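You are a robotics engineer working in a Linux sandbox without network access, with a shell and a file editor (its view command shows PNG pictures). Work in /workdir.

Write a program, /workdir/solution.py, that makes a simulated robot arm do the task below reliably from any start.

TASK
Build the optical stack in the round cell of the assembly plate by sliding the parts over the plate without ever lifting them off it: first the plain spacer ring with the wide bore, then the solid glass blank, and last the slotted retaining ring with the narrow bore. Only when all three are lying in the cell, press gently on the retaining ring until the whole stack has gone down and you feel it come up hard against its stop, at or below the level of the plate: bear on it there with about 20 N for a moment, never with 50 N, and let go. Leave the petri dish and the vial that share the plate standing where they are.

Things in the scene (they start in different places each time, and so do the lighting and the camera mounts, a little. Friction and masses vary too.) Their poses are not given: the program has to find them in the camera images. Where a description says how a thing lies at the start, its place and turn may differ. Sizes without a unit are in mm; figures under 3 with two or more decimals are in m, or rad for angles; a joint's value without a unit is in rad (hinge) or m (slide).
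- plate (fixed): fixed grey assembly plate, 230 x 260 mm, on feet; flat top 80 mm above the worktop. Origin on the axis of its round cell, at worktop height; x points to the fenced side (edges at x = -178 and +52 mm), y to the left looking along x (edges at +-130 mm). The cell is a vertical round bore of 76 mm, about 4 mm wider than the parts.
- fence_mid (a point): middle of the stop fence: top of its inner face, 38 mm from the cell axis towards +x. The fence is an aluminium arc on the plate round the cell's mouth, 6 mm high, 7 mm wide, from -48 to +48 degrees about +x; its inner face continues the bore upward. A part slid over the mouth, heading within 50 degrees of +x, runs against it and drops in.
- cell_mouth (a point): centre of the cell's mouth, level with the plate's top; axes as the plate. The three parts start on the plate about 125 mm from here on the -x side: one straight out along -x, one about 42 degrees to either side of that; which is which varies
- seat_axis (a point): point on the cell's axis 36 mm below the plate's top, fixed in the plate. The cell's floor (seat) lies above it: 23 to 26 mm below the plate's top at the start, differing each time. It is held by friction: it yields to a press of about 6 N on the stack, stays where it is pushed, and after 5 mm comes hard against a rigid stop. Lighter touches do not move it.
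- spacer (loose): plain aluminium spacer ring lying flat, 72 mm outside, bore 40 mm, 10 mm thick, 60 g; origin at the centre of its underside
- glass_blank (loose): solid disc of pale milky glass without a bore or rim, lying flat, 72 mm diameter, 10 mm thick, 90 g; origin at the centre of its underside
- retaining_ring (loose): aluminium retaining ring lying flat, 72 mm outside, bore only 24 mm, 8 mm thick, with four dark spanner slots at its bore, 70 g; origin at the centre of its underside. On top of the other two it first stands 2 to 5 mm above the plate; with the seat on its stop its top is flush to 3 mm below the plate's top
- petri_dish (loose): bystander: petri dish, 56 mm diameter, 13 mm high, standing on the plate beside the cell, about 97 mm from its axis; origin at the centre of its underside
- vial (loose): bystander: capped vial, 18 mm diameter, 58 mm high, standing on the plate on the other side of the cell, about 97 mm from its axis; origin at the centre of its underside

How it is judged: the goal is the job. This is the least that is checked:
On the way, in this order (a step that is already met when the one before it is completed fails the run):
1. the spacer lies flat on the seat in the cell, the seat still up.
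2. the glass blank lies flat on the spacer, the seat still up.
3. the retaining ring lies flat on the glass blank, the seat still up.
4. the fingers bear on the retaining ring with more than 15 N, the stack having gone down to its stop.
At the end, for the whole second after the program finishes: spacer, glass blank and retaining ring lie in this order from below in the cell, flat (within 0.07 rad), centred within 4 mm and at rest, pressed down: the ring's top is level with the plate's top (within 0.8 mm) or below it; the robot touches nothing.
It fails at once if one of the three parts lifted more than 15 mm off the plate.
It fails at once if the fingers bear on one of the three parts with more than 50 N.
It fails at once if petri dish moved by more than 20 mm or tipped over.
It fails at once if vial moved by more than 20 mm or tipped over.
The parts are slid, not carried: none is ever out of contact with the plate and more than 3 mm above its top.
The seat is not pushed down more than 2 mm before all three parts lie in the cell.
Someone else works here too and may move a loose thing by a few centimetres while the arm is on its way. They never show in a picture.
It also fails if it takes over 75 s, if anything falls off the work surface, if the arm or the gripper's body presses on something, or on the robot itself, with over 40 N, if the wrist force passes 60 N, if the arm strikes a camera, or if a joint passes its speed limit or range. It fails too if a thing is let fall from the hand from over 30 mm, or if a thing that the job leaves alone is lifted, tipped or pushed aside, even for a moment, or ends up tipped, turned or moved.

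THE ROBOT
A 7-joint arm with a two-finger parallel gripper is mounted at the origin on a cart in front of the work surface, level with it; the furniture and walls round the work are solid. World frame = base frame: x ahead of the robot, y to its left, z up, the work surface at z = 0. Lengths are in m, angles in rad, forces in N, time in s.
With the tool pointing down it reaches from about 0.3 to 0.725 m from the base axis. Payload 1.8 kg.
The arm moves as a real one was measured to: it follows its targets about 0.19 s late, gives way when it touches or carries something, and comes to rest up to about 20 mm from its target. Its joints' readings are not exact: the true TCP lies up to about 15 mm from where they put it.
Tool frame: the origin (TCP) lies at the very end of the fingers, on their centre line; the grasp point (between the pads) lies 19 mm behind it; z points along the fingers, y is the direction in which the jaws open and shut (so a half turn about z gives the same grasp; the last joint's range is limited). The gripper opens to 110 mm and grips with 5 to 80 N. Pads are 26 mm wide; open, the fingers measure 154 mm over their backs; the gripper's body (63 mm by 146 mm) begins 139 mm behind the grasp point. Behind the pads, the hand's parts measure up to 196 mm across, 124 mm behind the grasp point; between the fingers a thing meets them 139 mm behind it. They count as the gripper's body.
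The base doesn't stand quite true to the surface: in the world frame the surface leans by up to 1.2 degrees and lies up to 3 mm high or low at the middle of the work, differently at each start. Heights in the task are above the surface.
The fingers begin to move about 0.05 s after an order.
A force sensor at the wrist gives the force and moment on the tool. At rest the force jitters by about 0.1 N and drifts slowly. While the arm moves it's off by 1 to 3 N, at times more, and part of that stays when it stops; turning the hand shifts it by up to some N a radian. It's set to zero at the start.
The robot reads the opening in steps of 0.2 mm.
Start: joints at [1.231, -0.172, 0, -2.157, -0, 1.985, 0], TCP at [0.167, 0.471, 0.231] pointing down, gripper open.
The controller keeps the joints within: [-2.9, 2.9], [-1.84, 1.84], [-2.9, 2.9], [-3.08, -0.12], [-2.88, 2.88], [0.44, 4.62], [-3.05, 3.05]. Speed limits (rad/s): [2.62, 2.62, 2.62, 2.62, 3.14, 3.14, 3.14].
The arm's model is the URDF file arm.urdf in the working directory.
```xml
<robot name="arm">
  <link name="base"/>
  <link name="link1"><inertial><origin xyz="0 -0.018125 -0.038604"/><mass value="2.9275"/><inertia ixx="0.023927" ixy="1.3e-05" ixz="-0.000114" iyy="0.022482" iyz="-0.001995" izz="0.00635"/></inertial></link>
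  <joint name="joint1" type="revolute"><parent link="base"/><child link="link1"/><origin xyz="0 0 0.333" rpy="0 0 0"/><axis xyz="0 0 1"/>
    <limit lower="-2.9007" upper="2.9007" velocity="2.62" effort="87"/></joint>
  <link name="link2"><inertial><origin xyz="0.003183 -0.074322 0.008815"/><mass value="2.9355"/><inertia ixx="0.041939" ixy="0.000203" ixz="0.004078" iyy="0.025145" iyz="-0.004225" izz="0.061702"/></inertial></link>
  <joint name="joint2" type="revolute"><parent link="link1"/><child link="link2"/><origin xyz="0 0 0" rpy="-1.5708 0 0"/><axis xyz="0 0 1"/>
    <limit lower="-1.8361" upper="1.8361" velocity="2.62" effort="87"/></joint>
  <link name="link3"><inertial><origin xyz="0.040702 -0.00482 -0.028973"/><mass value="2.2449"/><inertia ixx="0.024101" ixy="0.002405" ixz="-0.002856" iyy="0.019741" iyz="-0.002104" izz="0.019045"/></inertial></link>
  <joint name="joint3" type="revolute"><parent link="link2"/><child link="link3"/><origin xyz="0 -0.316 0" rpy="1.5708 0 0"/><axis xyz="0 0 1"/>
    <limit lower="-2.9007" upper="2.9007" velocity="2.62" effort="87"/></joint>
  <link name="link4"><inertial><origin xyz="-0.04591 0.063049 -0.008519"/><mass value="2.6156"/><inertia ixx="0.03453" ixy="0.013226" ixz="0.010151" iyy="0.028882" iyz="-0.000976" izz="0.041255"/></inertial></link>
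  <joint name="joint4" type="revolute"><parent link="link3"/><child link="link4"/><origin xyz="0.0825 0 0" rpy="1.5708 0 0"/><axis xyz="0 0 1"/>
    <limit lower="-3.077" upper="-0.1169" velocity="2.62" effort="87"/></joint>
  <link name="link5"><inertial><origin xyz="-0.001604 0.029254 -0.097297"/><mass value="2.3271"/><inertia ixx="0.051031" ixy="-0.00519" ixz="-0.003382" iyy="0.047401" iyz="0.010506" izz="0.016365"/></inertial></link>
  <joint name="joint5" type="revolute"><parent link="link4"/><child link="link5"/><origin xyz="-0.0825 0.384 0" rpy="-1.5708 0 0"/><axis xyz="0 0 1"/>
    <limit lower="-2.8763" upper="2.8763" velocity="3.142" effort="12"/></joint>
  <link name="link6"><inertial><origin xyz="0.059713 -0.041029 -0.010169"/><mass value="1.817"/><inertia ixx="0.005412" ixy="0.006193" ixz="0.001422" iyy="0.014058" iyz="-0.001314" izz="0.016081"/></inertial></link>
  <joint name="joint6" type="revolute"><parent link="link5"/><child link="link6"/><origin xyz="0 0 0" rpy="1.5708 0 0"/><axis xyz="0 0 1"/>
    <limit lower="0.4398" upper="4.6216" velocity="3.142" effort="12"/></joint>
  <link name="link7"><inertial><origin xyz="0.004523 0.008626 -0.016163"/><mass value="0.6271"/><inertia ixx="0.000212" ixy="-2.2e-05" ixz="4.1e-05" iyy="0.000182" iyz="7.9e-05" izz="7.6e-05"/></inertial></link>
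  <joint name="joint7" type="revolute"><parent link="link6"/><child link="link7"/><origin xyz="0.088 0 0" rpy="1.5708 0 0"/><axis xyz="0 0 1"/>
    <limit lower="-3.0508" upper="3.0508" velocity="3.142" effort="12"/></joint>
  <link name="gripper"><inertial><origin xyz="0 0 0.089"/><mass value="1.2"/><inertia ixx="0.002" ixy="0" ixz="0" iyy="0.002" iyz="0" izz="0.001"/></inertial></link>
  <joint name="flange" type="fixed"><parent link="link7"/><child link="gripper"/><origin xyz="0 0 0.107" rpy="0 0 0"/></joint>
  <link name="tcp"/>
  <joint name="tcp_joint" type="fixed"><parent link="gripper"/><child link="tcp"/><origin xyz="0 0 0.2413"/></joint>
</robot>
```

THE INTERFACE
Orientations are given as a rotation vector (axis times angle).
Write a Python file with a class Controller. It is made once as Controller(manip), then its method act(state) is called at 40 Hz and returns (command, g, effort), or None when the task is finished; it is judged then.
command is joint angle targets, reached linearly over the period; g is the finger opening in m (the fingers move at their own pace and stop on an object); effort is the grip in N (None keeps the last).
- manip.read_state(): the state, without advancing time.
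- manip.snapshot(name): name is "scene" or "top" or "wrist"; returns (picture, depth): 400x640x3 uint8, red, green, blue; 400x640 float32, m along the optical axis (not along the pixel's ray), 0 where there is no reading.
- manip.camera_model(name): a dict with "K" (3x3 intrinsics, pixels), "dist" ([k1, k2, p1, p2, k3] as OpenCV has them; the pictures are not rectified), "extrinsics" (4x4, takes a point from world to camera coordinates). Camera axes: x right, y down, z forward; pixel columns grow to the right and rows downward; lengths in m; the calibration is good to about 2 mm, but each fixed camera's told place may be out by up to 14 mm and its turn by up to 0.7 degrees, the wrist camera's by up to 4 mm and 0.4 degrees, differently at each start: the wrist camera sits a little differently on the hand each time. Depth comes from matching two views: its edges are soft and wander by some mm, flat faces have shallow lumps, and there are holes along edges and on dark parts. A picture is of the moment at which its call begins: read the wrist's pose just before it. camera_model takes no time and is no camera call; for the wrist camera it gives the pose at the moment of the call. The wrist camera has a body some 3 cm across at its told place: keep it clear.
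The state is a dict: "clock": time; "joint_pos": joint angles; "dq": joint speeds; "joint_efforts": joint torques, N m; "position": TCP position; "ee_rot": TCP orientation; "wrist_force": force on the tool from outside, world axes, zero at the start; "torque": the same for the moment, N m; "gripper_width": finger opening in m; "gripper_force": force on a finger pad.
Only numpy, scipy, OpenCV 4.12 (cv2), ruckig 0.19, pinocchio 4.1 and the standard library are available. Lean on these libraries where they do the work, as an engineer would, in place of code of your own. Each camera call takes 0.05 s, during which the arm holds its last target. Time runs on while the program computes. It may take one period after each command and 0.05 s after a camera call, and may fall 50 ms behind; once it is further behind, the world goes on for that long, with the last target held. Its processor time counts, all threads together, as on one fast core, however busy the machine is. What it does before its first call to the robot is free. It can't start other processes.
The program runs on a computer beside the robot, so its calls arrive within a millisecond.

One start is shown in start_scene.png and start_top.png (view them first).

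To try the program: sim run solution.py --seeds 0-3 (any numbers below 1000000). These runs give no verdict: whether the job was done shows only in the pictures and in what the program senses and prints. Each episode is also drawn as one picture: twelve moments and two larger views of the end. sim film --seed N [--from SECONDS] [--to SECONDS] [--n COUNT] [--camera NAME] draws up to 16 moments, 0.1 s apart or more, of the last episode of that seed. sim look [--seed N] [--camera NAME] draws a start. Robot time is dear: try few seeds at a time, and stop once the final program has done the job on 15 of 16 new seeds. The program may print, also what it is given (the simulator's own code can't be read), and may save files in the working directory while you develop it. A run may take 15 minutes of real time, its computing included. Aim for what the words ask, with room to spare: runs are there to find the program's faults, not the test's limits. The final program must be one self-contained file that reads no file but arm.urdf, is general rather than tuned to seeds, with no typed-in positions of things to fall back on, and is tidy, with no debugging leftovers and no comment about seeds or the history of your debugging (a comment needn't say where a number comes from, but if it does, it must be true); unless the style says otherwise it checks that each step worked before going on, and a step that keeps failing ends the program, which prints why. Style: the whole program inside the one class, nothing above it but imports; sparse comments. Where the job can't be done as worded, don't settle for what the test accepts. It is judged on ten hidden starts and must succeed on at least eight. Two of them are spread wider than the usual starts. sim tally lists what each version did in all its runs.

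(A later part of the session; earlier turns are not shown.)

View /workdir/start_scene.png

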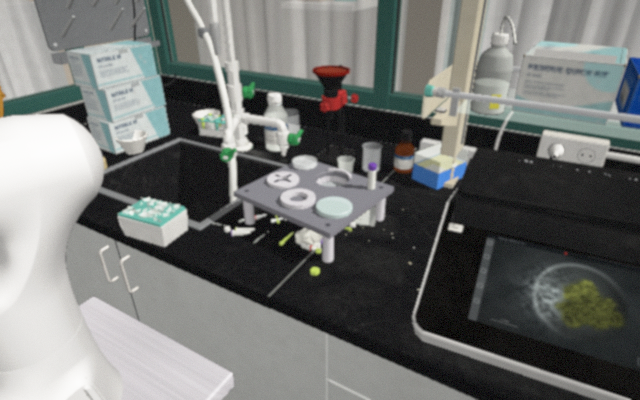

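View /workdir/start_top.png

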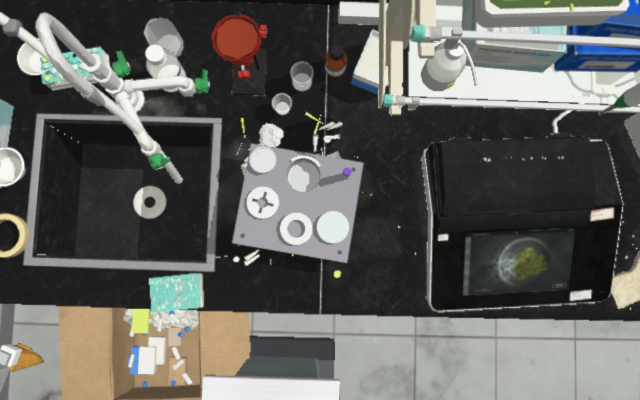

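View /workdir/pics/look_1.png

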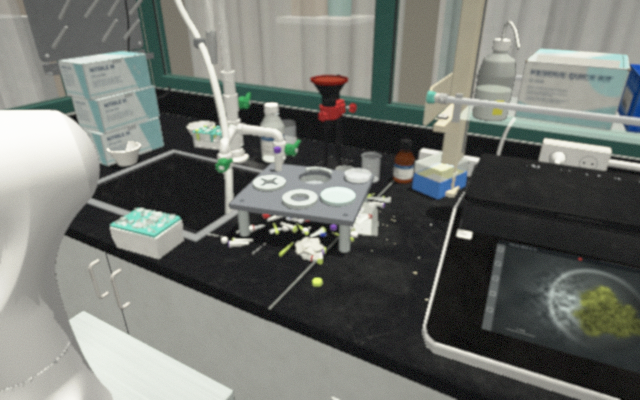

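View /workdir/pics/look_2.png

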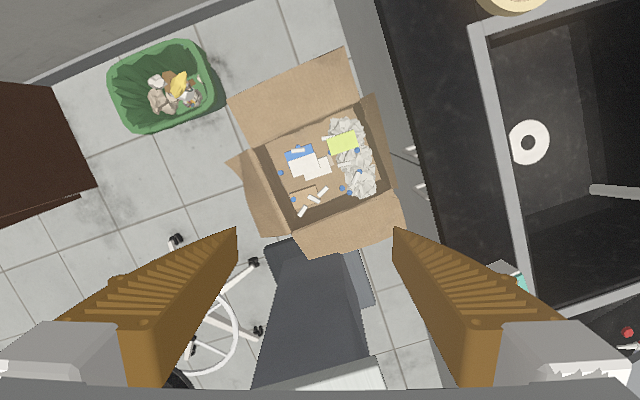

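```bash
cd /workdir; mkdir -p dev data; cat > dev/probe0.py <<'E'
import numpy as np, pickle, time, os
class Controller:
    def __init__(s, m):
        s.m=m
        d={'state':m.read_state()}
        for n in ('top','scene','wrist'):
            d[n]=(m.snapshot(n),m.camera_model(n))
        np.set_printoptions(precision=4,suppress=True)
        print(d['state'])
        for n in ('top','scene','wrist'):
            print(n,d[n][1], np.linalg.inv(d[n][1]['extrinsics']))
        k=len([f for f in os.listdir('/workdir/data') if f.startswith('p0')])
        pickle.dump(d,open('/workdir/data/p0_%d.pkl'%k,'wb'))
    def act(s,st): return None
E
sim run dev/probe0.py --seeds 0; ls data
```

```text
seed 0: ran (1.45 s)
  peaks (forces smoothed over 0.04 s; joint_speed as a share of its limit): {'wrist_N': 0.05, 'joint_speed': 0.0}
  printed:
    {'clock': 0.0, 'joint_pos': array([ 1.231 , -0.1717, -0.0001, -2.1661,  0.    ,  1.9849,  0.    ]), 'dq': array([-0.0016, -0.0008, -0.0016,  0.0001,  0.0007,  0.0028,  0.0003]), 'joint_efforts': array([ -0.109 , -28.1086,  -0.3047,  26.3234,   0.7376,   2.963 ,
             0.0366]), 'position': array([0.1653, 0.4676, 0.2267]), 'ee_rot': array([ 2.5606,  1.8106, -0.0121]), 'wrist_force': array([0., 0., 0.]), 'torque': array([-0.002 , -0.0013, -0.003 ]), 'gripper_force': 0.0, 'gripper_width': 0.110595}
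    top {'K': array([[588.7001,   0.    , 315.6681],
           [  0.    , 588.7001, 201.3607],
           [  0.    ,   0.    ,   1.    ]]), 'dist': array([-0.0588,  0.    ,  0.    ,  0.    ,  0.    ]), 'extrinsics': array([[-0.003 , -0.9999, -0.0098, -0.0556],
           [-0.9933,  0.0042, -0.1156,  0.5727],
           [ 0.1156,  0.0094, -0.9933,  1.3342],
           [ 0.    ,  0.    ,  0.    ,  1.    ]])} [[-0.003  -0.9933  0.1156  0.4144]
     [-0.9999  0.0042  0.0094 -0.0705]
     [-0.0098 -0.1156 -0.9933  1.3908]
     [ 0.      0.      0.      1.    ]]
    scene {'K': array([[422.4125,   0.    , 322.0238],
           [  0.    , 422.4125, 197.7063],
           [  0.    ,   0.    ,   1.    ]]), 'dist': array([-0.0077,  0.    ,  0.    ,  0.    ,  0.    ]), 'extrinsics': array([[ 0.473 , -0.8799, -0.0455, -0.3337],
           [-0.4153, -0.1772, -0.8923,  0.2807],
           [ 0.777 ,  0.4409, -0.4492,  0.5384],
           [ 0.    ,  0.    ,  0.    ,  1.    ]])} [[ 0.473  -0.4153  0.777  -0.1439]
     [-0.8799 -0.1772  0.4409 -0.4812]
     [-0.0455 -0.8923 -0.4492  0.4772]
     [ 0.      0.      0.      1.    ]]
    wrist {'K': array([[329.0067,   0.    , 320.5914],
           [  0.    , 329.0067, 206.5587],
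           [  0.    ,   0.    ,   1.    ]]), 'dist': array([-0.0575,  0.    ,  0.    ,  0.    ,  0.    ]), 'extrinsics': array([[ 0.9428, -0.3334, -0.0002, -0.0023],
           [-0.3231, -0.9137,  0.2466,  0.4492],
           [-0.0824, -0.2324, -0.9691,  0.575 ],
           [ 0.    ,  0.    ,  0.    ,  1.    ]])} [[ 0.9428 -0.3231 -0.0824  0.1947]
     [-0.3334 -0.9137 -0.2324  0.5433]
     [-0.0002  0.2466 -0.9691  0.4465]
     [ 0.      0.      0.      1.    ]]
1 run
p0_0.pkl
```

```bash
cd /workdir; cat > dev/v0.py <<'E'
import pickle,numpy as np,cv2
from scipy.spatial.transform import Rotation as R
np.set_printoptions(precision=4,suppress=True,linewidth=150)
d=pickle.load(open('data/p0_0.pkl','rb'))
def cloud(dep,cm):
    v,u=np.mgrid[:400,:640]
    p=cv2.undistortPoints(np.stack([u,v],-1).reshape(-1,1,2).astype(np.float32),cm['K'],cm['dist']).reshape(400,640,2)
    P=np.dstack([p,np.ones((400,640))])*dep[...,None]
    T=np.linalg.inv(cm['extrinsics'])
    return P@T[:3,:3].T+T[:3,3]
out=[]
for n in ('top','scene','wrist'):
    (im,dep),cm=d[n]
    P=cloud(dep,cm)
    z=cv2.applyColorMap(np.clip(P[...,2]/0.5*255,0,255).astype(np.uint8),cv2.COLORMAP_TURBO); z[dep==0]=0
    out.append(np.hstack([im[...,::-1],z]))
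    if n=='top':
        z=cv2.applyColorMap(np.clip((P[...,2]-.05)/0.06*255,0,255).astype(np.uint8),cv2.COLORMAP_TURBO); z[dep==0]=0
        cv2.imwrite('pics/a2.png',cv2.resize(np.hstack([im[110:290,210:390,::-1],z[110:290,210:390]]),None,fx=4,fy=4,interpolation=cv2.INTER_NEAREST))
        for u,v in [(170,170),(155,160),(45,20),(100,60),(125,100),(200,85),(240,40),(390,100),(420,35),(300,200),(520,200),(160,60)]: print(u,v,P[v,u])
    if n=='wrist':
        T=np.eye(4);T[:3,:3]=R.from_rotvec(d['state']['ee_rot']).as_matrix();T[:3,3]=d['state']['position']
        print(T,np.linalg.inv(T)@np.linalg.inv(cm['extrinsics']))
        Q=(P-T[:3,3])@T[:3,:3]
        for u,v in [(232,232),(228,240),(200,260),(150,320),(398,232),(402,240),(480,320)]: print(u,v,dep[v,u],Q[v,u])
cv2.imwrite('pics/a.png',np.vstack(out))
E
python3 dev/v0.py
```

View /workdir/pics/a.png

View /workdir/pics/a2.png

```text
170 170 [0.6405 0.2731 0.0771]
155 160 [ 0.7147  0.3855 -0.1904]
45 20 [1.0337 0.6178 0.0155]
100 60 [0.8171 0.3558 0.3092]
125 100 [0.7924 0.3679 0.1222]
200 85 [0.8359 0.2064 0.0888]
240 40 [0.8742 0.0917 0.2581]
390 100 [ 0.8214 -0.2379  0.0074]
420 35 [ 0.4144 -0.0705  1.3908]
300 200 [ 0.569  -0.0233  0.0898]
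520 200 [ 0.5553 -0.4806  0.1897]
160 60 [0.8649 0.2765 0.1753]
[[ 0.3333  0.9428 -0.0032  0.1653]
 [ 0.9428 -0.3334 -0.0089  0.4676]
 [-0.0095 -0.     -1.      0.2267]
 [ 0.      0.      0.      1.    ]] [[-0.     -0.9714 -0.2374  0.0791]
 [ 1.      0.     -0.0002  0.0025]
 [ 0.0002 -0.2374  0.9714 -0.2206]
 [ 0.      0.      0.      1.    ]]
232 232 0.22920772 [ 0.0074 -0.0596 -0.0022]
228 240 0.21350376 [ 0.0072 -0.058  -0.0184]
200 260 0.17722602 [ 0.0088 -0.0631 -0.0553]
150 320 0.11731027 [ 0.011  -0.0598 -0.1165]
398 232 0.0 [ 0.0791  0.0025 -0.2206]
402 240 0.21977113 [ 0.0051  0.057  -0.0124]
480 320 0.11779639 [ 0.0108  0.0608 -0.116 ]
```

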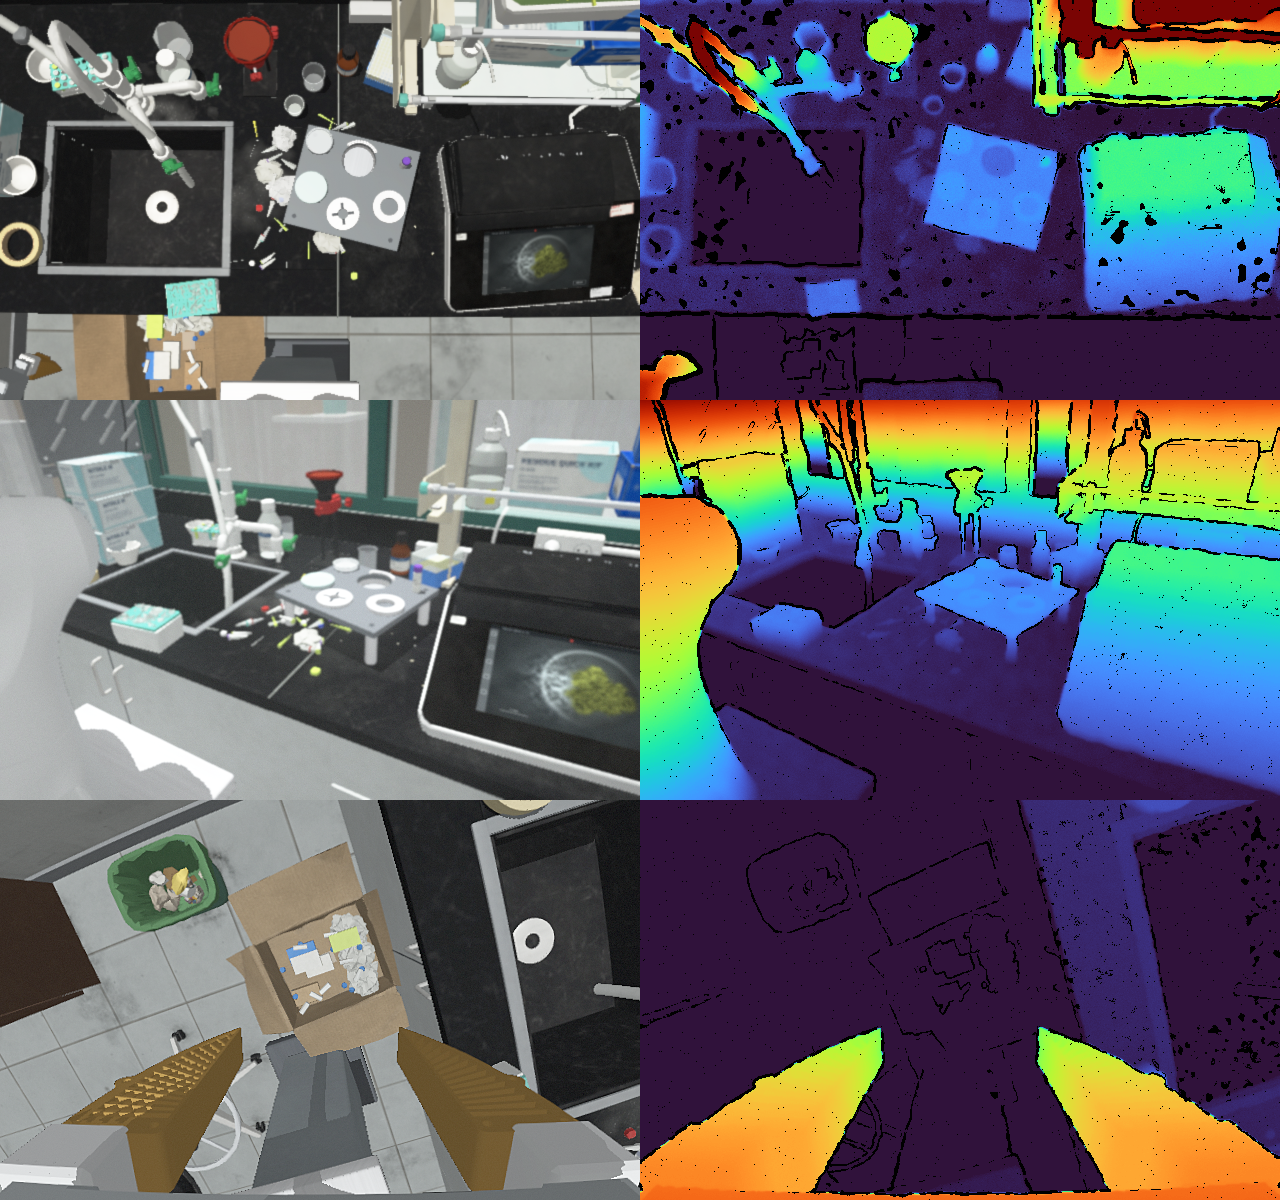

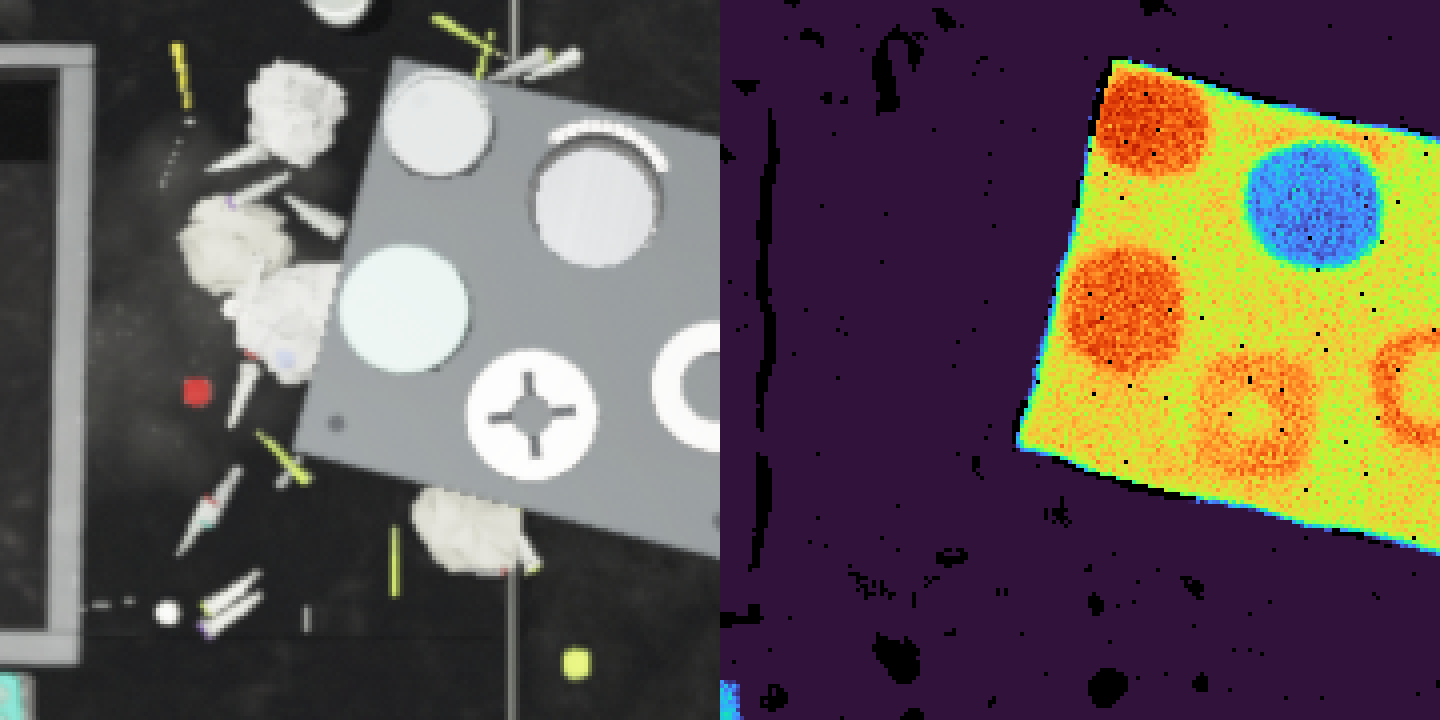

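```bash
cd /workdir; cat > dev/probe1.py <<'E'
import numpy as np, pickle, os, cv2, pinocchio as pin
from scipy.spatial.transform import Rotation as Rot
class Controller:
    DT=0.025
    def __init__(s, m):
        s.m=m
        s.model=pin.buildModelFromUrdf('arm.urdf'); s.data=s.model.createData(); s.tcp=s.model.getFrameId('tcp')
        s.log=[]; s.shots=[]; s.g=0.04; s.gen=s.run(); s.tag=''
    def act(s,st):
        s.st=st
        try: next(s.gen)
        except StopIteration:
            k=len([f for f in os.listdir('/workdir/data') if f.startswith('p1')])
            pickle.dump((s.log,s.shots),open('/workdir/data/p1_%d.pkl'%k,'wb')); return None
        s.log.append(dict(st,cmd=s.q.copy(),des=s.fk(s.q)[0],tag=s.tag))
        return s.q,s.g,20.
    def fk(s,q):
        pin.framesForwardKinematics(s.model,s.data,q); M=s.data.oMf[s.tcp]; return M.translation.copy(),M.rotation.copy()
    def ik(s,p,R,q):
        q=q.copy()
        for _ in range(30):
            p0,R0=s.fk(q); e=np.r_[p-p0,pin.log3(R@R0.T)]
            if np.abs(e).max()<1e-6: break
            J=pin.computeFrameJacobian(s.model,s.data,q,s.tcp,pin.LOCAL_WORLD_ALIGNED)
            J[:,2]=0
            d=J.T@np.linalg.solve(J@J.T+1e-5*np.eye(6),e); q+=d*min(1,0.3/np.abs(d).max())
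        return q
    def down(s,yaw):
        c,n=np.cos(yaw),np.sin(yaw); return np.array([[c,n,0],[n,-c,0],[0,0,-1.]])
    def shot(s,n):
        st=s.m.read_state(); cm=s.m.camera_model(n); im,dep=s.m.snapshot(n)
        s.shots.append((n,s.tag,st,cm,im,dep)); return im,dep,cm
    def find_plate(s):
        im,dep,cm=s.shot('top')
        v,u=np.mgrid[:400,:640]
        p=cv2.undistortPoints(np.stack([u,v],-1).reshape(-1,1,2).astype(np.float32),cm['K'],cm['dist']).reshape(400,640,2)
        T=np.linalg.inv(cm['extrinsics'])
        P=(np.dstack([p,np.ones((400,640))])*dep[...,None])[dep>0]@T[:3,:3].T+T[:3,3]
        res=0.004; o=np.array([0.2,-0.45]); n=(170,225)
        ij=((P[:,:2]-o)/res).astype(int); ok=(ij>=0).all(1)&(ij<n).all(1)
        k=np.ravel_multi_index(ij[ok].T,n)
        H=(np.bincount(k,P[ok,2],n[0]*n[1])/np.maximum(1,np.bincount(k,None,n[0]*n[1]))).reshape(n).astype(np.float32)
        H=np.minimum(H,0.16)
        a,b=np.mgrid[-45:46,-45:46]*res; best=(-1,)
        for yaw in np.radians(np.arange(-90,91,3)):
            x=a*np.cos(yaw)+b*np.sin(yaw)-0.063; y=-a*np.sin(yaw)+b*np.cos(yaw)
            t=0.08*((x>-0.178)&(x<0.052)&(abs(y)<0.13))-0.025*(np.hypot(x,y)<0.038)
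            mk=((x>-0.19)&(x<0.064)&(abs(y)<0.142))*(1+2.*(np.hypot(x,y)<0.05))
            r=cv2.matchTemplate(H,t.astype(np.float32),cv2.TM_CCOEFF_NORMED,mask=mk.astype(np.float32))
            r[~np.isfinite(r)]=0
            i=np.unravel_index(r.argmax(),r.shape)
            if r[i]>best[0]: best=(r[i],yaw,o+(np.array(i)+45.5)*res+0.063*np.array([np.cos(yaw),np.sin(yaw)]))
        print(best); return best[2],best[1]
    def line(s,p,yaw,T):
        p0,R0=s.fk(s.q); y0=np.arctan2(R0[1,0],R0[0,0]); n=int(T/s.DT)
        for i in range(1,n+1):
            u=i/n; u=u**3*(10-15*u+6*u*u)
            s.q=s.ik(p0+(p-p0)*u,s.down(y0+(yaw-y0)*u),s.q); yield
    def wait(s,T):
        for _ in range(int(T/s.DT)): yield
    def run(s):
        s.q=s.st['joint_pos'].copy()
        c,yaw=s.find_plate(); ex=np.array([np.cos(yaw),np.sin(yaw)]); ey=np.array([-ex[1],ex[0]])
        yield
        q1=s.ik(np.r_[c-0.09*ex,0.18],s.down(yaw),np.array([0,0,0,-2.1,0,2.1,0.])); q0=s.q.copy()
        s.tag='go'
        for i in range(1,101):
            u=i/100; u=u**3*(10-15*u+6*u*u); s.q=q0+(q1-q0)*u; yield
        yield from s.wait(1.); s.shot('wrist'); s.shot('top')
        s.tag='x'; yield from s.line(np.r_[c-0.17*ex,0.13],yaw,1.2); yield from s.wait(.8); s.shot('wrist')
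        s.tag='slow'; yield from s.line(np.r_[c-0.062*ex,0.13],yaw,3.); yield from s.wait(.8); s.shot('wrist')
        s.tag='touch'; p=np.r_[c-0.062*ex,0.13]; f0=s.st['wrist_force'][2]
        while s.st['wrist_force'][2]-f0<12 and p[2]>0.04:
            p[2]-=0.012*s.DT; s.q=s.ik(p,s.down(yaw),s.q); yield
        yield from s.wait(.8); s.shot('wrist'); s.shot('scene')
        s.tag='up'; yield from s.line(np.r_[c-0.062*ex,0.13],yaw,2.); yield from s.wait(.6); s.shot('wrist')
E
sim run dev/probe1.py --seeds 0; ls data pics
```

```text
seed 0: ran (19.77 s, 0.3 s of it while the program computed)
  peaks (forces smoothed over 0.04 s; joint_speed as a share of its limit): {'wrist_N': 13.47, 'joint_speed': 0.42}
  printed:
    (np.float32(0.8437174), np.float64(-0.2617993877991494), array([ 0.65885333, -0.1563056 ]))
seed 0 drawn, picture: /workdir/pics/film_2_0.png
1 run
data:
p0_0.pkl
p1_0.pkl

pics:
a.png
a2.png
film_2_0.png
look_1.png
look_2.png
```

```bash
cd /workdir; cat > dev/plot.py <<'E'
import numpy as np,cv2
def plot(t,panels,fn,W=1400,h=190):
    out=[]
    for name,Y in panels:
        Y=np.asarray(Y,float).reshape(len(t),-1); im=np.full((h,W,3),255,np.uint8)
        lo,hi=np.nanmin(Y),np.nanmax(Y); hi+=1e-9
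        X=60+(t-t[0])/(t[-1]-t[0])*(W-70)
        for s in range(int(np.ceil(t[0])),int(t[-1])+1):
            x=int(np.interp(s,t,X)); cv2.line(im,(x,0),(x,h),(225,)*3); cv2.putText(im,str(s),(x,h-2),0,.35,(0,0,0))
        for v in np.linspace(lo,hi,5):
            y=int(h-15-(v-lo)/(hi-lo)*(h-30)); cv2.line(im,(60,y),(W,y),(225,)*3); cv2.putText(im,'%.1f'%v,(2,y+3),0,.4,(0,0,0))
        for k in range(Y.shape[1]):
            ok=np.isfinite(Y[:,k])
            cv2.polylines(im,[np.c_[X,h-15-(Y[:,k]-lo)/(hi-lo)*(h-30)][ok].astype(np.int32)],False,[(0,0,255),(0,160,0),(255,0,0),(0,0,0),(200,0,200),(0,160,220),(180,180,0)][k],1,cv2.LINE_AA)
        cv2.putText(im,name,(70,12),0,.5,(0,0,0)); out.append(im)
    cv2.imwrite(fn,np.vstack(out))
E
cat > dev/v1.py <<'E'
import pickle,numpy as np,cv2,sys
sys.path.insert(0,'dev');from plot import plot
log,shots=pickle.load(open('data/p1_0.pkl','rb'))
g=lambda k:np.array([l[k] for l in log])
t=g('clock');i=t>3
plot(t[i],[('pos-des mm',1e3*(g('position')-g('des'))[i]),('q-cmd mrad',1e3*(g('joint_pos')-g('cmd'))[i]),('z',1e3*np.c_[g('position')[:,2],g('des')[:,2]][i]),('F',g('wrist_force')[i]),('dq',1e3*g('dq')[i].clip(-.1,.1))],'pics/a.png')
ims=[s[4][...,::-1] for s in shots[1:]]
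cv2.imwrite('pics/a2.png',np.vstack([np.hstack(ims[k:k+2]) for k in (0,2,4)]))
E
python3 dev/v1.py
```

View /workdir/pics/a.png

View /workdir/pics/a2.png

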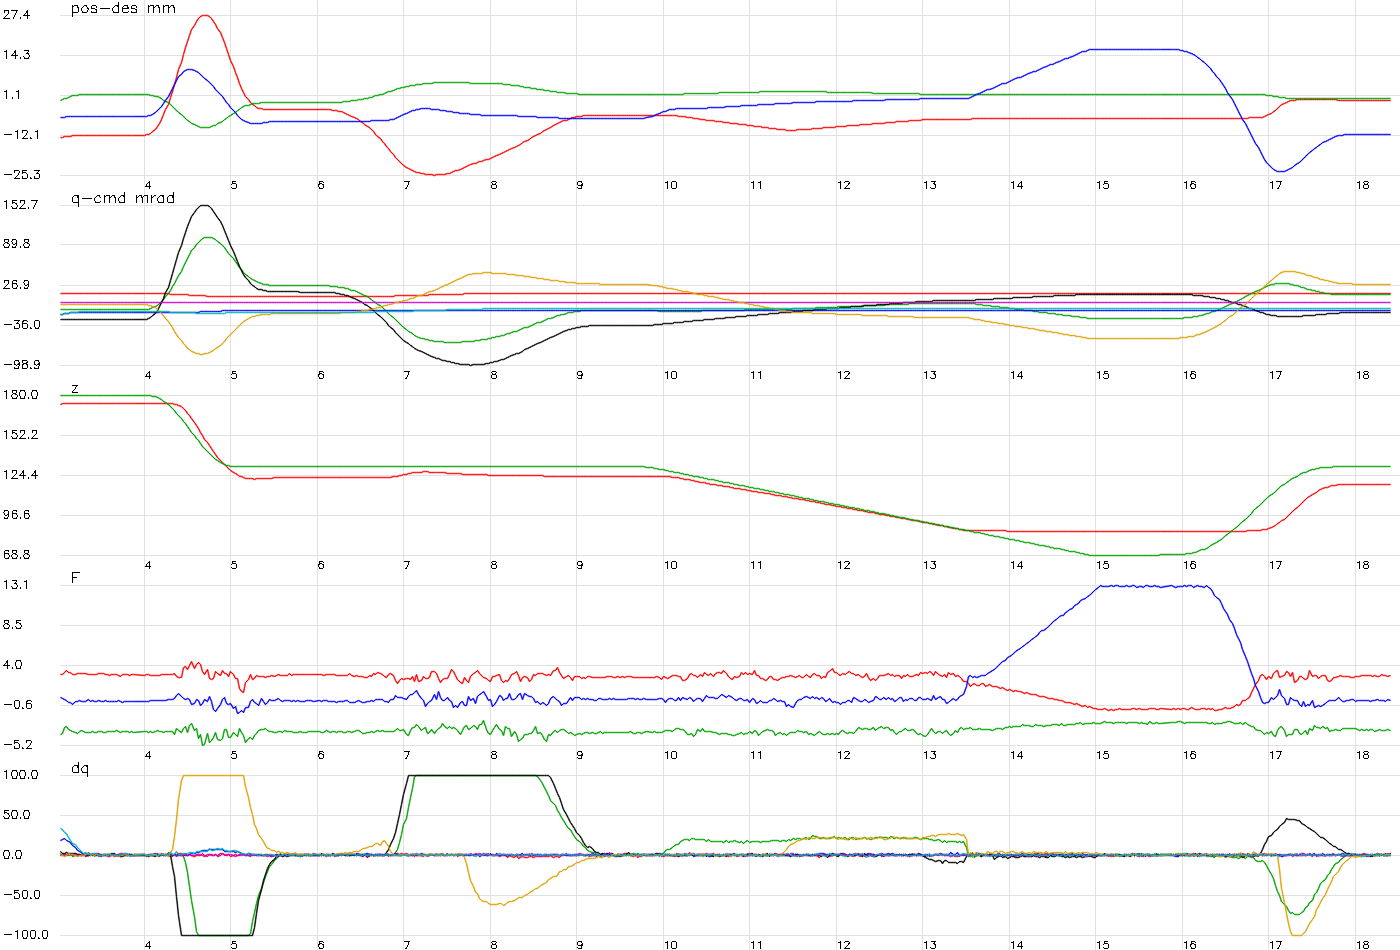

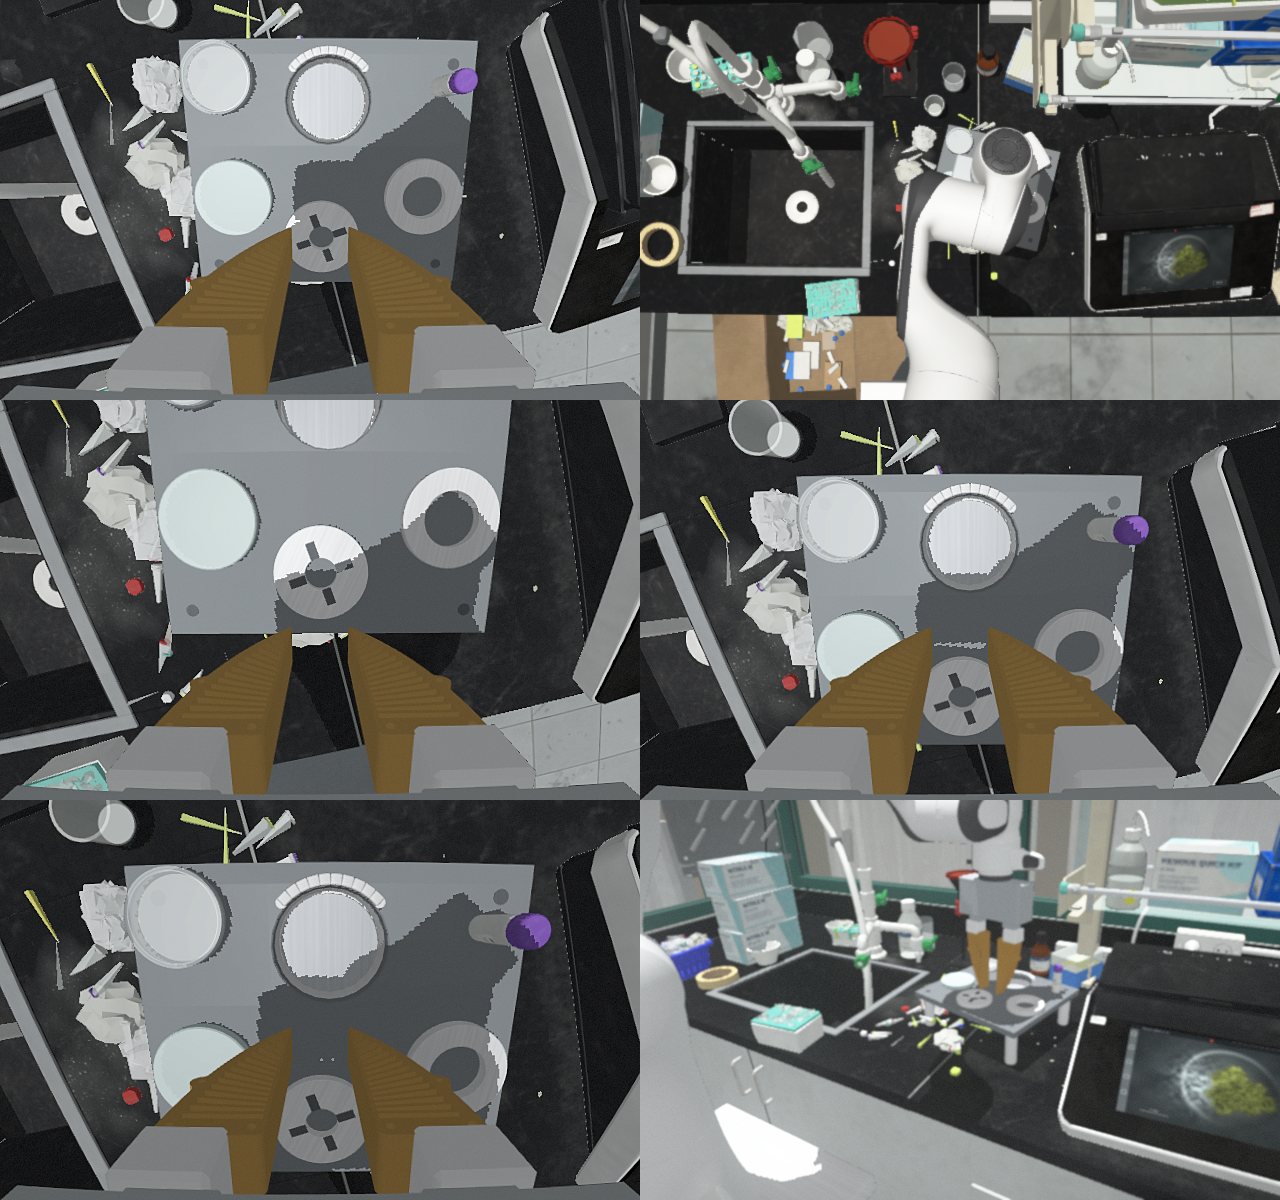

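```bash
cd /workdir; cat > dev/v2.py <<'E'
import pickle,numpy as np,cv2,sys,pinocchio as pin
from scipy.spatial.transform import Rotation as R
np.set_printoptions(precision=4,suppress=True,linewidth=150)
sys.path.insert(0,'dev');from plot import plot
log,shots=pickle.load(open('data/p1_0.pkl','rb'))
g=lambda k:np.array([l[k] for l in log])
t=g('clock');q=g('joint_pos');c=g('cmd');dq=g('dq');tau=g('joint_efforts')
m=pin.buildModelFromUrdf('arm.urdf');d=m.createData()
G=np.array([pin.computeGeneralizedGravity(m,d,x).copy() for x in q])
ddq=np.gradient(dq,t,axis=0)
for j in range(7):
  for dl in (1,2,3,4):
    e=np.roll(c,dl,0)[:,j]-q[:,j]; i=(abs(dq[:,j])>0.012)&(t<13.3)&(np.arange(len(t))>5)
    if i.sum()<10: continue
    A=np.c_[dq[:,j],np.sign(dq[:,j]),np.ones(len(t)),ddq[:,j]][i]; x=np.linalg.lstsq(A,e[i],rcond=None)[0]
    print(j+1,dl,i.sum(),x,np.std(A@x-e[i]).round(4))
plot(t,[('j%d e, dq*.15, tau-G'%(j+1),np.c_[1e3*(np.roll(c,1,0)-q-.17*dq)[:,j].clip(-50,50),(100*dq[:,j]).clip(-10,10),(5*(tau-G)[:,j]).clip(-50,50)]) for j in range(7)],'pics/a.png',h=150)
def cloud(dep,cm):
    v,u=np.mgrid[:400,:640]
    p=cv2.undistortPoints(np.stack([u,v],-1).reshape(-1,1,2).astype(np.float32),cm['K'],cm['dist']).reshape(400,640,2)
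    P=np.dstack([p,np.ones((400,640))])*dep[...,None]
    T=np.linalg.inv(cm['extrinsics'])
    return P@T[:3,:3].T+T[:3,3]
out=[]
for n,tag,st,cm,im,dep in shots:
    if n!='wrist':continue
    P=cloud(dep,cm); ok=(dep>0)&(abs(P[...,2]-.083)<.012)&(np.hypot(P[...,0]-.6,P[...,1]+.14)<.13)
    X=P[ok];A=np.c_[X[:,:2]-[.6,-.14],np.ones(len(X))];w=X[:,2]<np.percentile(X[:,2],60)
    for k in range(8):
        x=np.linalg.lstsq(A[w],X[w,2],rcond=None)[0]; r=X[:,2]-A@x; w=abs(r)<.002
    print(tag,x,r[w].std(),st['position'])
    h=P[...,2]-(P[...,:2]-[.6,-.14])@x[:2]-x[2]
    z=cv2.applyColorMap(np.clip((h+.005)/0.02*255,0,255).astype(np.uint8),cv2.COLORMAP_TURBO); z[dep==0]=0
    out.append(z)
    if tag=='touch':
        print(h[110:130,320:340].mean())
        Q=(P-st['position'])@R.from_rotvec(st['ee_rot']).as_matrix()
        cv2.imwrite('pics/a3.png',cv2.resize(np.hstack([im[200:300,250:390,::-1],z[200:300,250:390]]),None,fx=5,fy=5,interpolation=0))
cv2.imwrite('pics/a2.png',np.vstack([np.hstack(out[k:k+2]) for k in (0,2)]))
E
python3 dev/v2.py
```

View /workdir/pics/a.png

View /workdir/pics/a2.png

View /workdir/pics/a3.png

```text
1 1 90 [ 0.1719  0.0065 -0.0065  0.0157] 0.0023
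1 2 90 [ 0.1495  0.0057 -0.0057  0.0117] 0.0021
1 3 90 [ 0.1265  0.0051 -0.0051  0.0083] 0.002
1 4 90 [ 0.1031  0.0046 -0.0046  0.0054] 0.0018
2 1 332 [ 0.241   0.0192 -0.0122  0.0308] 0.0055
2 2 332 [ 0.2202  0.0191 -0.0124  0.026 ] 0.0054
2 3 332 [ 0.199   0.019  -0.0125  0.0214] 0.0053
2 4 332 [ 0.1772  0.0189 -0.0126  0.0171] 0.0052
3 1 42 [ 0.5051 -0.0038  0.0134  0.0224] 0.0037
3 2 42 [ 0.5051 -0.0038  0.0134  0.0224] 0.0037
3 3 42 [ 0.5051 -0.0038  0.0134  0.0224] 0.0037
3 4 42 [ 0.5051 -0.0038  0.0134  0.0224] 0.0037
4 1 217 [0.2452 0.0192 0.0094 0.0214] 0.0075
4 2 217 [0.2281 0.0178 0.0097 0.0162] 0.0071
4 3 217 [0.2096 0.0167 0.01   0.0112] 0.0068
4 4 217 [0.1896 0.0157 0.0103 0.0065] 0.0066
6 1 234 [ 0.2397  0.0185 -0.0104  0.0154] 0.0079
6 2 234 [ 0.2186  0.0184 -0.0105  0.0113] 0.0079
6 3 234 [ 0.1963  0.0184 -0.0105  0.0076] 0.0078
6 4 234 [ 0.1729  0.0183 -0.0106  0.0042] 0.0077
7 1 25 [-0.0225  0.0125  0.0125  0.0562] 0.0018
7 2 25 [-0.0204  0.0125  0.0125  0.056 ] 0.0018
7 3 25 [-0.0179  0.0124  0.0124  0.0557] 0.0018
7 4 25 [-0.0152  0.0124  0.0124  0.0553] 0.0018
go [0.0056 0.0001 0.0863] 0.0007410336036049968 [ 0.5597 -0.1318  0.1739]
x [0.0065 0.0023 0.0865] 0.0007159207184656245 [ 0.491  -0.1138  0.1224]
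slow [0.0058 0.0003 0.0862] 0.0007025339573048727 [ 0.5934 -0.139   0.1234]
touch [0.0056 0.0004 0.0859] 0.0006782691945401825 [ 0.5922 -0.139   0.0849]
-0.02442606263361145
up [0.0058 0.0001 0.0861] 0.0006937216451789925 [ 0.5982 -0.1403  0.118 ]
```

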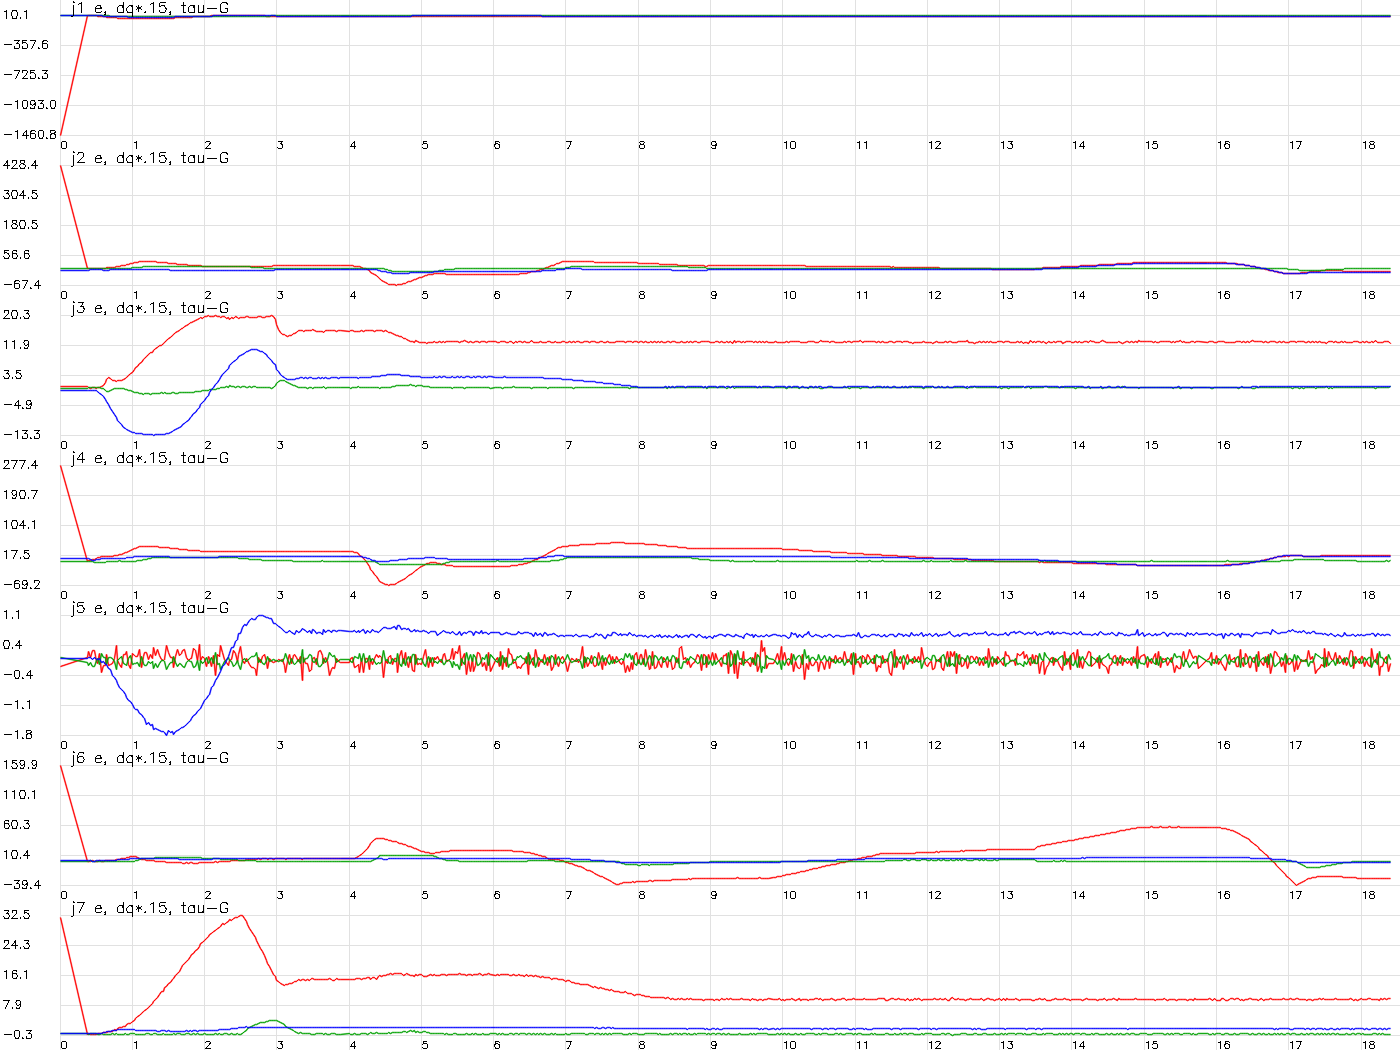

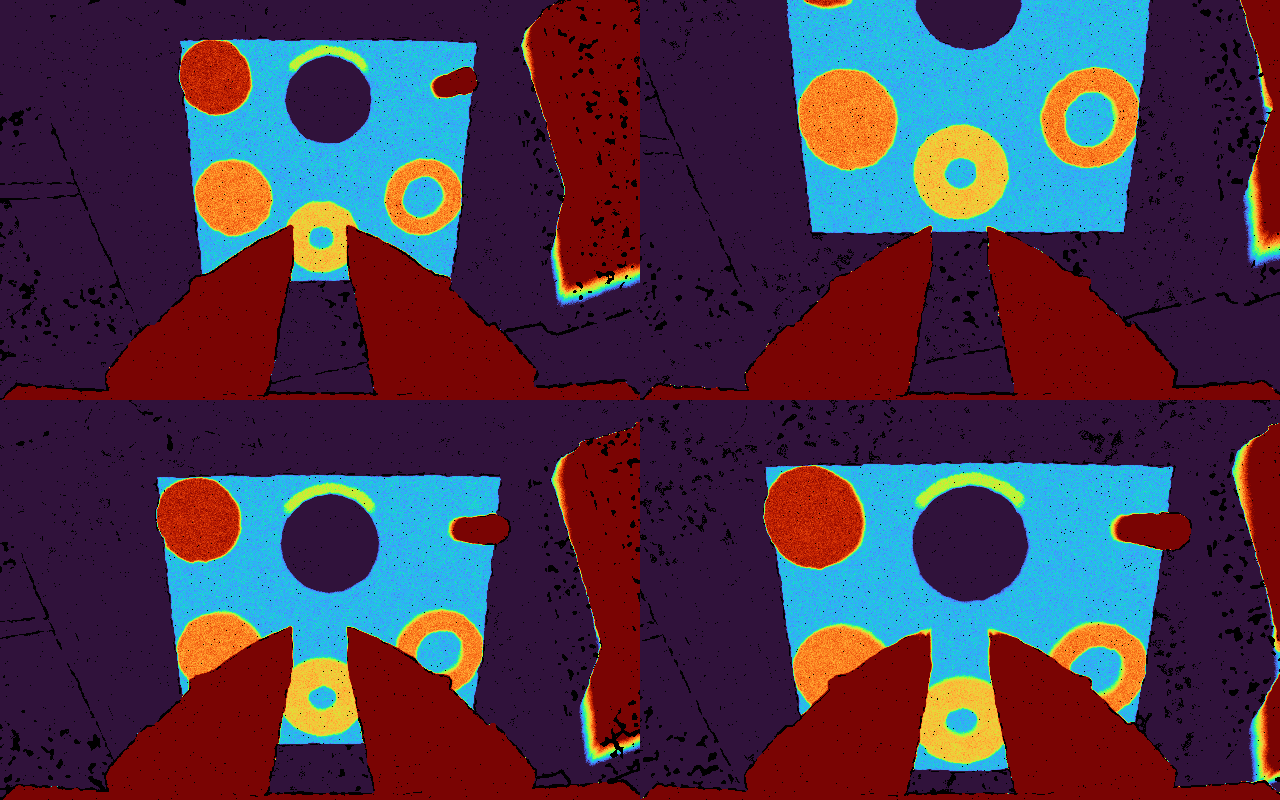

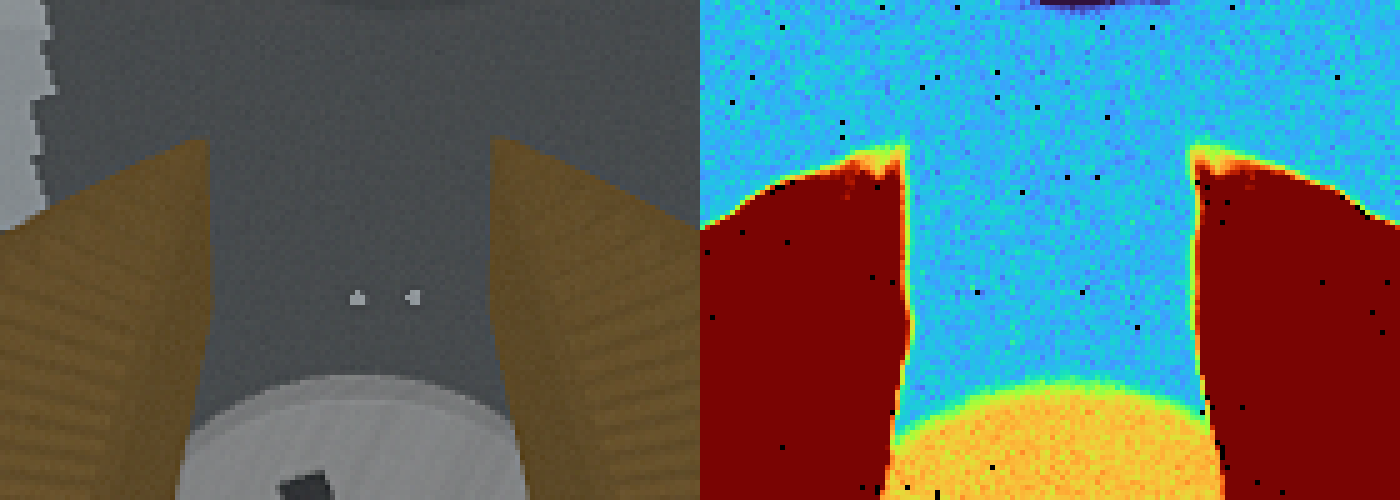

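```bash
cd /workdir; cat > dev/v3.py <<'E'
import pickle,numpy as np,cv2,sys
from scipy.spatial.transform import Rotation as R
np.set_printoptions(precision=4,suppress=True,linewidth=150)
log,shots=pickle.load(open('data/p1_0.pkl','rb'))
d=pickle.load(open('data/p0_0.pkl','rb'))
def cloud(dep,cm):
    v,u=np.mgrid[:400,:640]
    p=cv2.undistortPoints(np.stack([u,v],-1).reshape(-1,1,2).astype(np.float32),cm['K'],cm['dist']).reshape(400,640,2)
    P=np.dstack([p,np.ones((400,640))])*dep[...,None]
    T=np.linalg.inv(cm['extrinsics'])
    return P@T[:3,:3].T+T[:3,3]
P=np.vstack([cloud(d[n][0][1],d[n][1])[d[n][0][1]>0] for n in('top','scene')])
P=P[P[:,2].argsort()];P=P[(P[:,2]<.7)&(P[:,0]>.2)&(P[:,0]<1.0)&(abs(P[:,1])<.6)]
im=np.zeros((801,1201),np.uint8)
for a in (0,1):
  for b in (0,1): im[np.minimum(800,((1.0-P[:,0])*1000).astype(int)+a),np.minimum(1200,((.6-P[:,1])*1000).astype(int)+b)]=np.clip(P[:,2]/.5*255,0,255)
im=cv2.applyColorMap(im,cv2.COLORMAP_TURBO)
for x in range(0,800,100): cv2.line(im,(0,x),(1200,x),(128,)*3); cv2.putText(im,'%.1f'%(1-x/1000),(0,x+12),0,.5,(255,)*3)
for y in range(0,1200,100): cv2.line(im,(y,0),(y,800),(128,)*3); cv2.putText(im,'%.1f'%(.6-y/1000),(y,790),0,.5,(255,)*3)
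cv2.imwrite('pics/a.png',im)
n,tag,st,cm,im,dep=shots[1]
Q=(cloud(dep,cm)-st['position'])@R.from_rotvec(st['ee_rot']).as_matrix()
print(st['gripper_width'])
Q=Q[(dep>0)&(dep<.25)]
for z in np.r_[np.arange(.004,-.03,-.004),np.arange(-.03,-.14,-.015)]:
    for s in (1,-1):
        X=Q[(abs(Q[:,2]-z)<.002)&(Q[:,1]*s>0)&(abs(Q[:,1])<.1)]
        if len(X): print('%.3f'%z,len(X),np.percentile(X[:,0],[50,90])*1e3,np.percentile(X[:,1],[2,50,98])*1e3,end=' | ')
    print()
E
python3 dev/v3.py
```

View /workdir/pics/a.png

```text
0.040077
0.004 12 [-7.8654  7.8937] [22.2407 22.4455 43.8055] | 0.004 20 [-3.0085  3.3132] [-34.0279 -19.073  -18.9145] | 
0.000 12 [0.6465 8.3909] [21.7062 23.9744 45.7761] | 0.000 9 [-7.9876  9.4873] [-50.1399 -20.637  -18.7015] | 
-0.004 22 [ 7.3135 10.4584] [21.2912 22.557  44.845 ] | -0.004 29 [-6.9766 10.8004] [-45.0327 -19.1695 -18.3382] | 
-0.008 35 [ 9.2679 10.5581] [21.5969 24.2444 94.8654] | -0.008 28 [10.0693 11.0316] [-27.8419 -21.1368 -18.3744] | 
-0.012 35 [ 8.9696 10.3669] [21.3182 22.6732 42.8098] | -0.012 39 [ 6.638  10.5726] [-48.9782 -20.3278 -17.9741] | 
-0.016 65 [ 8.3625 10.1785] [21.2983 26.8445 79.0627] | -0.016 63 [ 8.9656 10.6961] [-49.4236 -23.4307 -17.8432] | 
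-0.020 60 [ 8.7011 10.669 ] [21.4596 24.8556 62.0393] | -0.020 74 [ 8.6783 10.6635] [-36.5284 -21.7737 -17.7752] | 
-0.024 89 [ 9.2426 10.6725] [21.2866 30.2448 42.965 ] | -0.024 79 [ 8.775  10.4811] [-44.4959 -24.1146 -17.7351] | 
-0.028 83 [ 8.7497 10.6201] [21.2805 27.3807 53.7437] | -0.028 83 [ 8.4263 10.4875] [-43.4348 -24.6343 -17.9025] | 
-0.030 93 [ 9.2658 10.6479] [21.289  27.3672 47.0654] | -0.030 89 [ 8.3743 10.6414] [-45.8782 -23.3206 -17.7799] | 
-0.045 150 [ 9.5426 10.8672] [21.6019 33.0516 72.3748] | -0.045 130 [ 9.4034 10.5795] [-48.751  -27.9594 -17.7715] | 
-0.060 237 [10.1503 11.0387] [21.8152 34.4127 54.6203] | -0.060 206 [ 9.7377 10.6802] [-53.3671 -29.7718 -17.5499] | 
-0.075 306 [10.0559 10.8307] [21.9275 35.804  64.8683] | -0.075 318 [ 9.8515 10.7166] [-51.5258 -31.3957 -17.5358] | 
-0.090 387 [10.1497 10.8387] [21.7979 34.9577 57.7604] | -0.090 426 [10.0966 11.0563] [-56.1853 -33.5283 -17.7205] | 
-0.105 677 [10.2884 11.0048] [22.0854 39.4182 59.7889] | -0.105 660 [10.1828 10.9352] [-61.4087 -34.738  -17.2992] | 
-0.120 664 [10.5278 11.9239] [21.8947 29.7399 61.6559] | -0.120 670 [10.5275 11.5177] [-57.2684 -26.4704 -17.1483] | 
-0.135 967 [12.2919 12.9764] [33.6435 44.6897 63.2263] | -0.135 963 [12.1478 12.8141] [-57.889  -40.1335 -28.8706] |
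```

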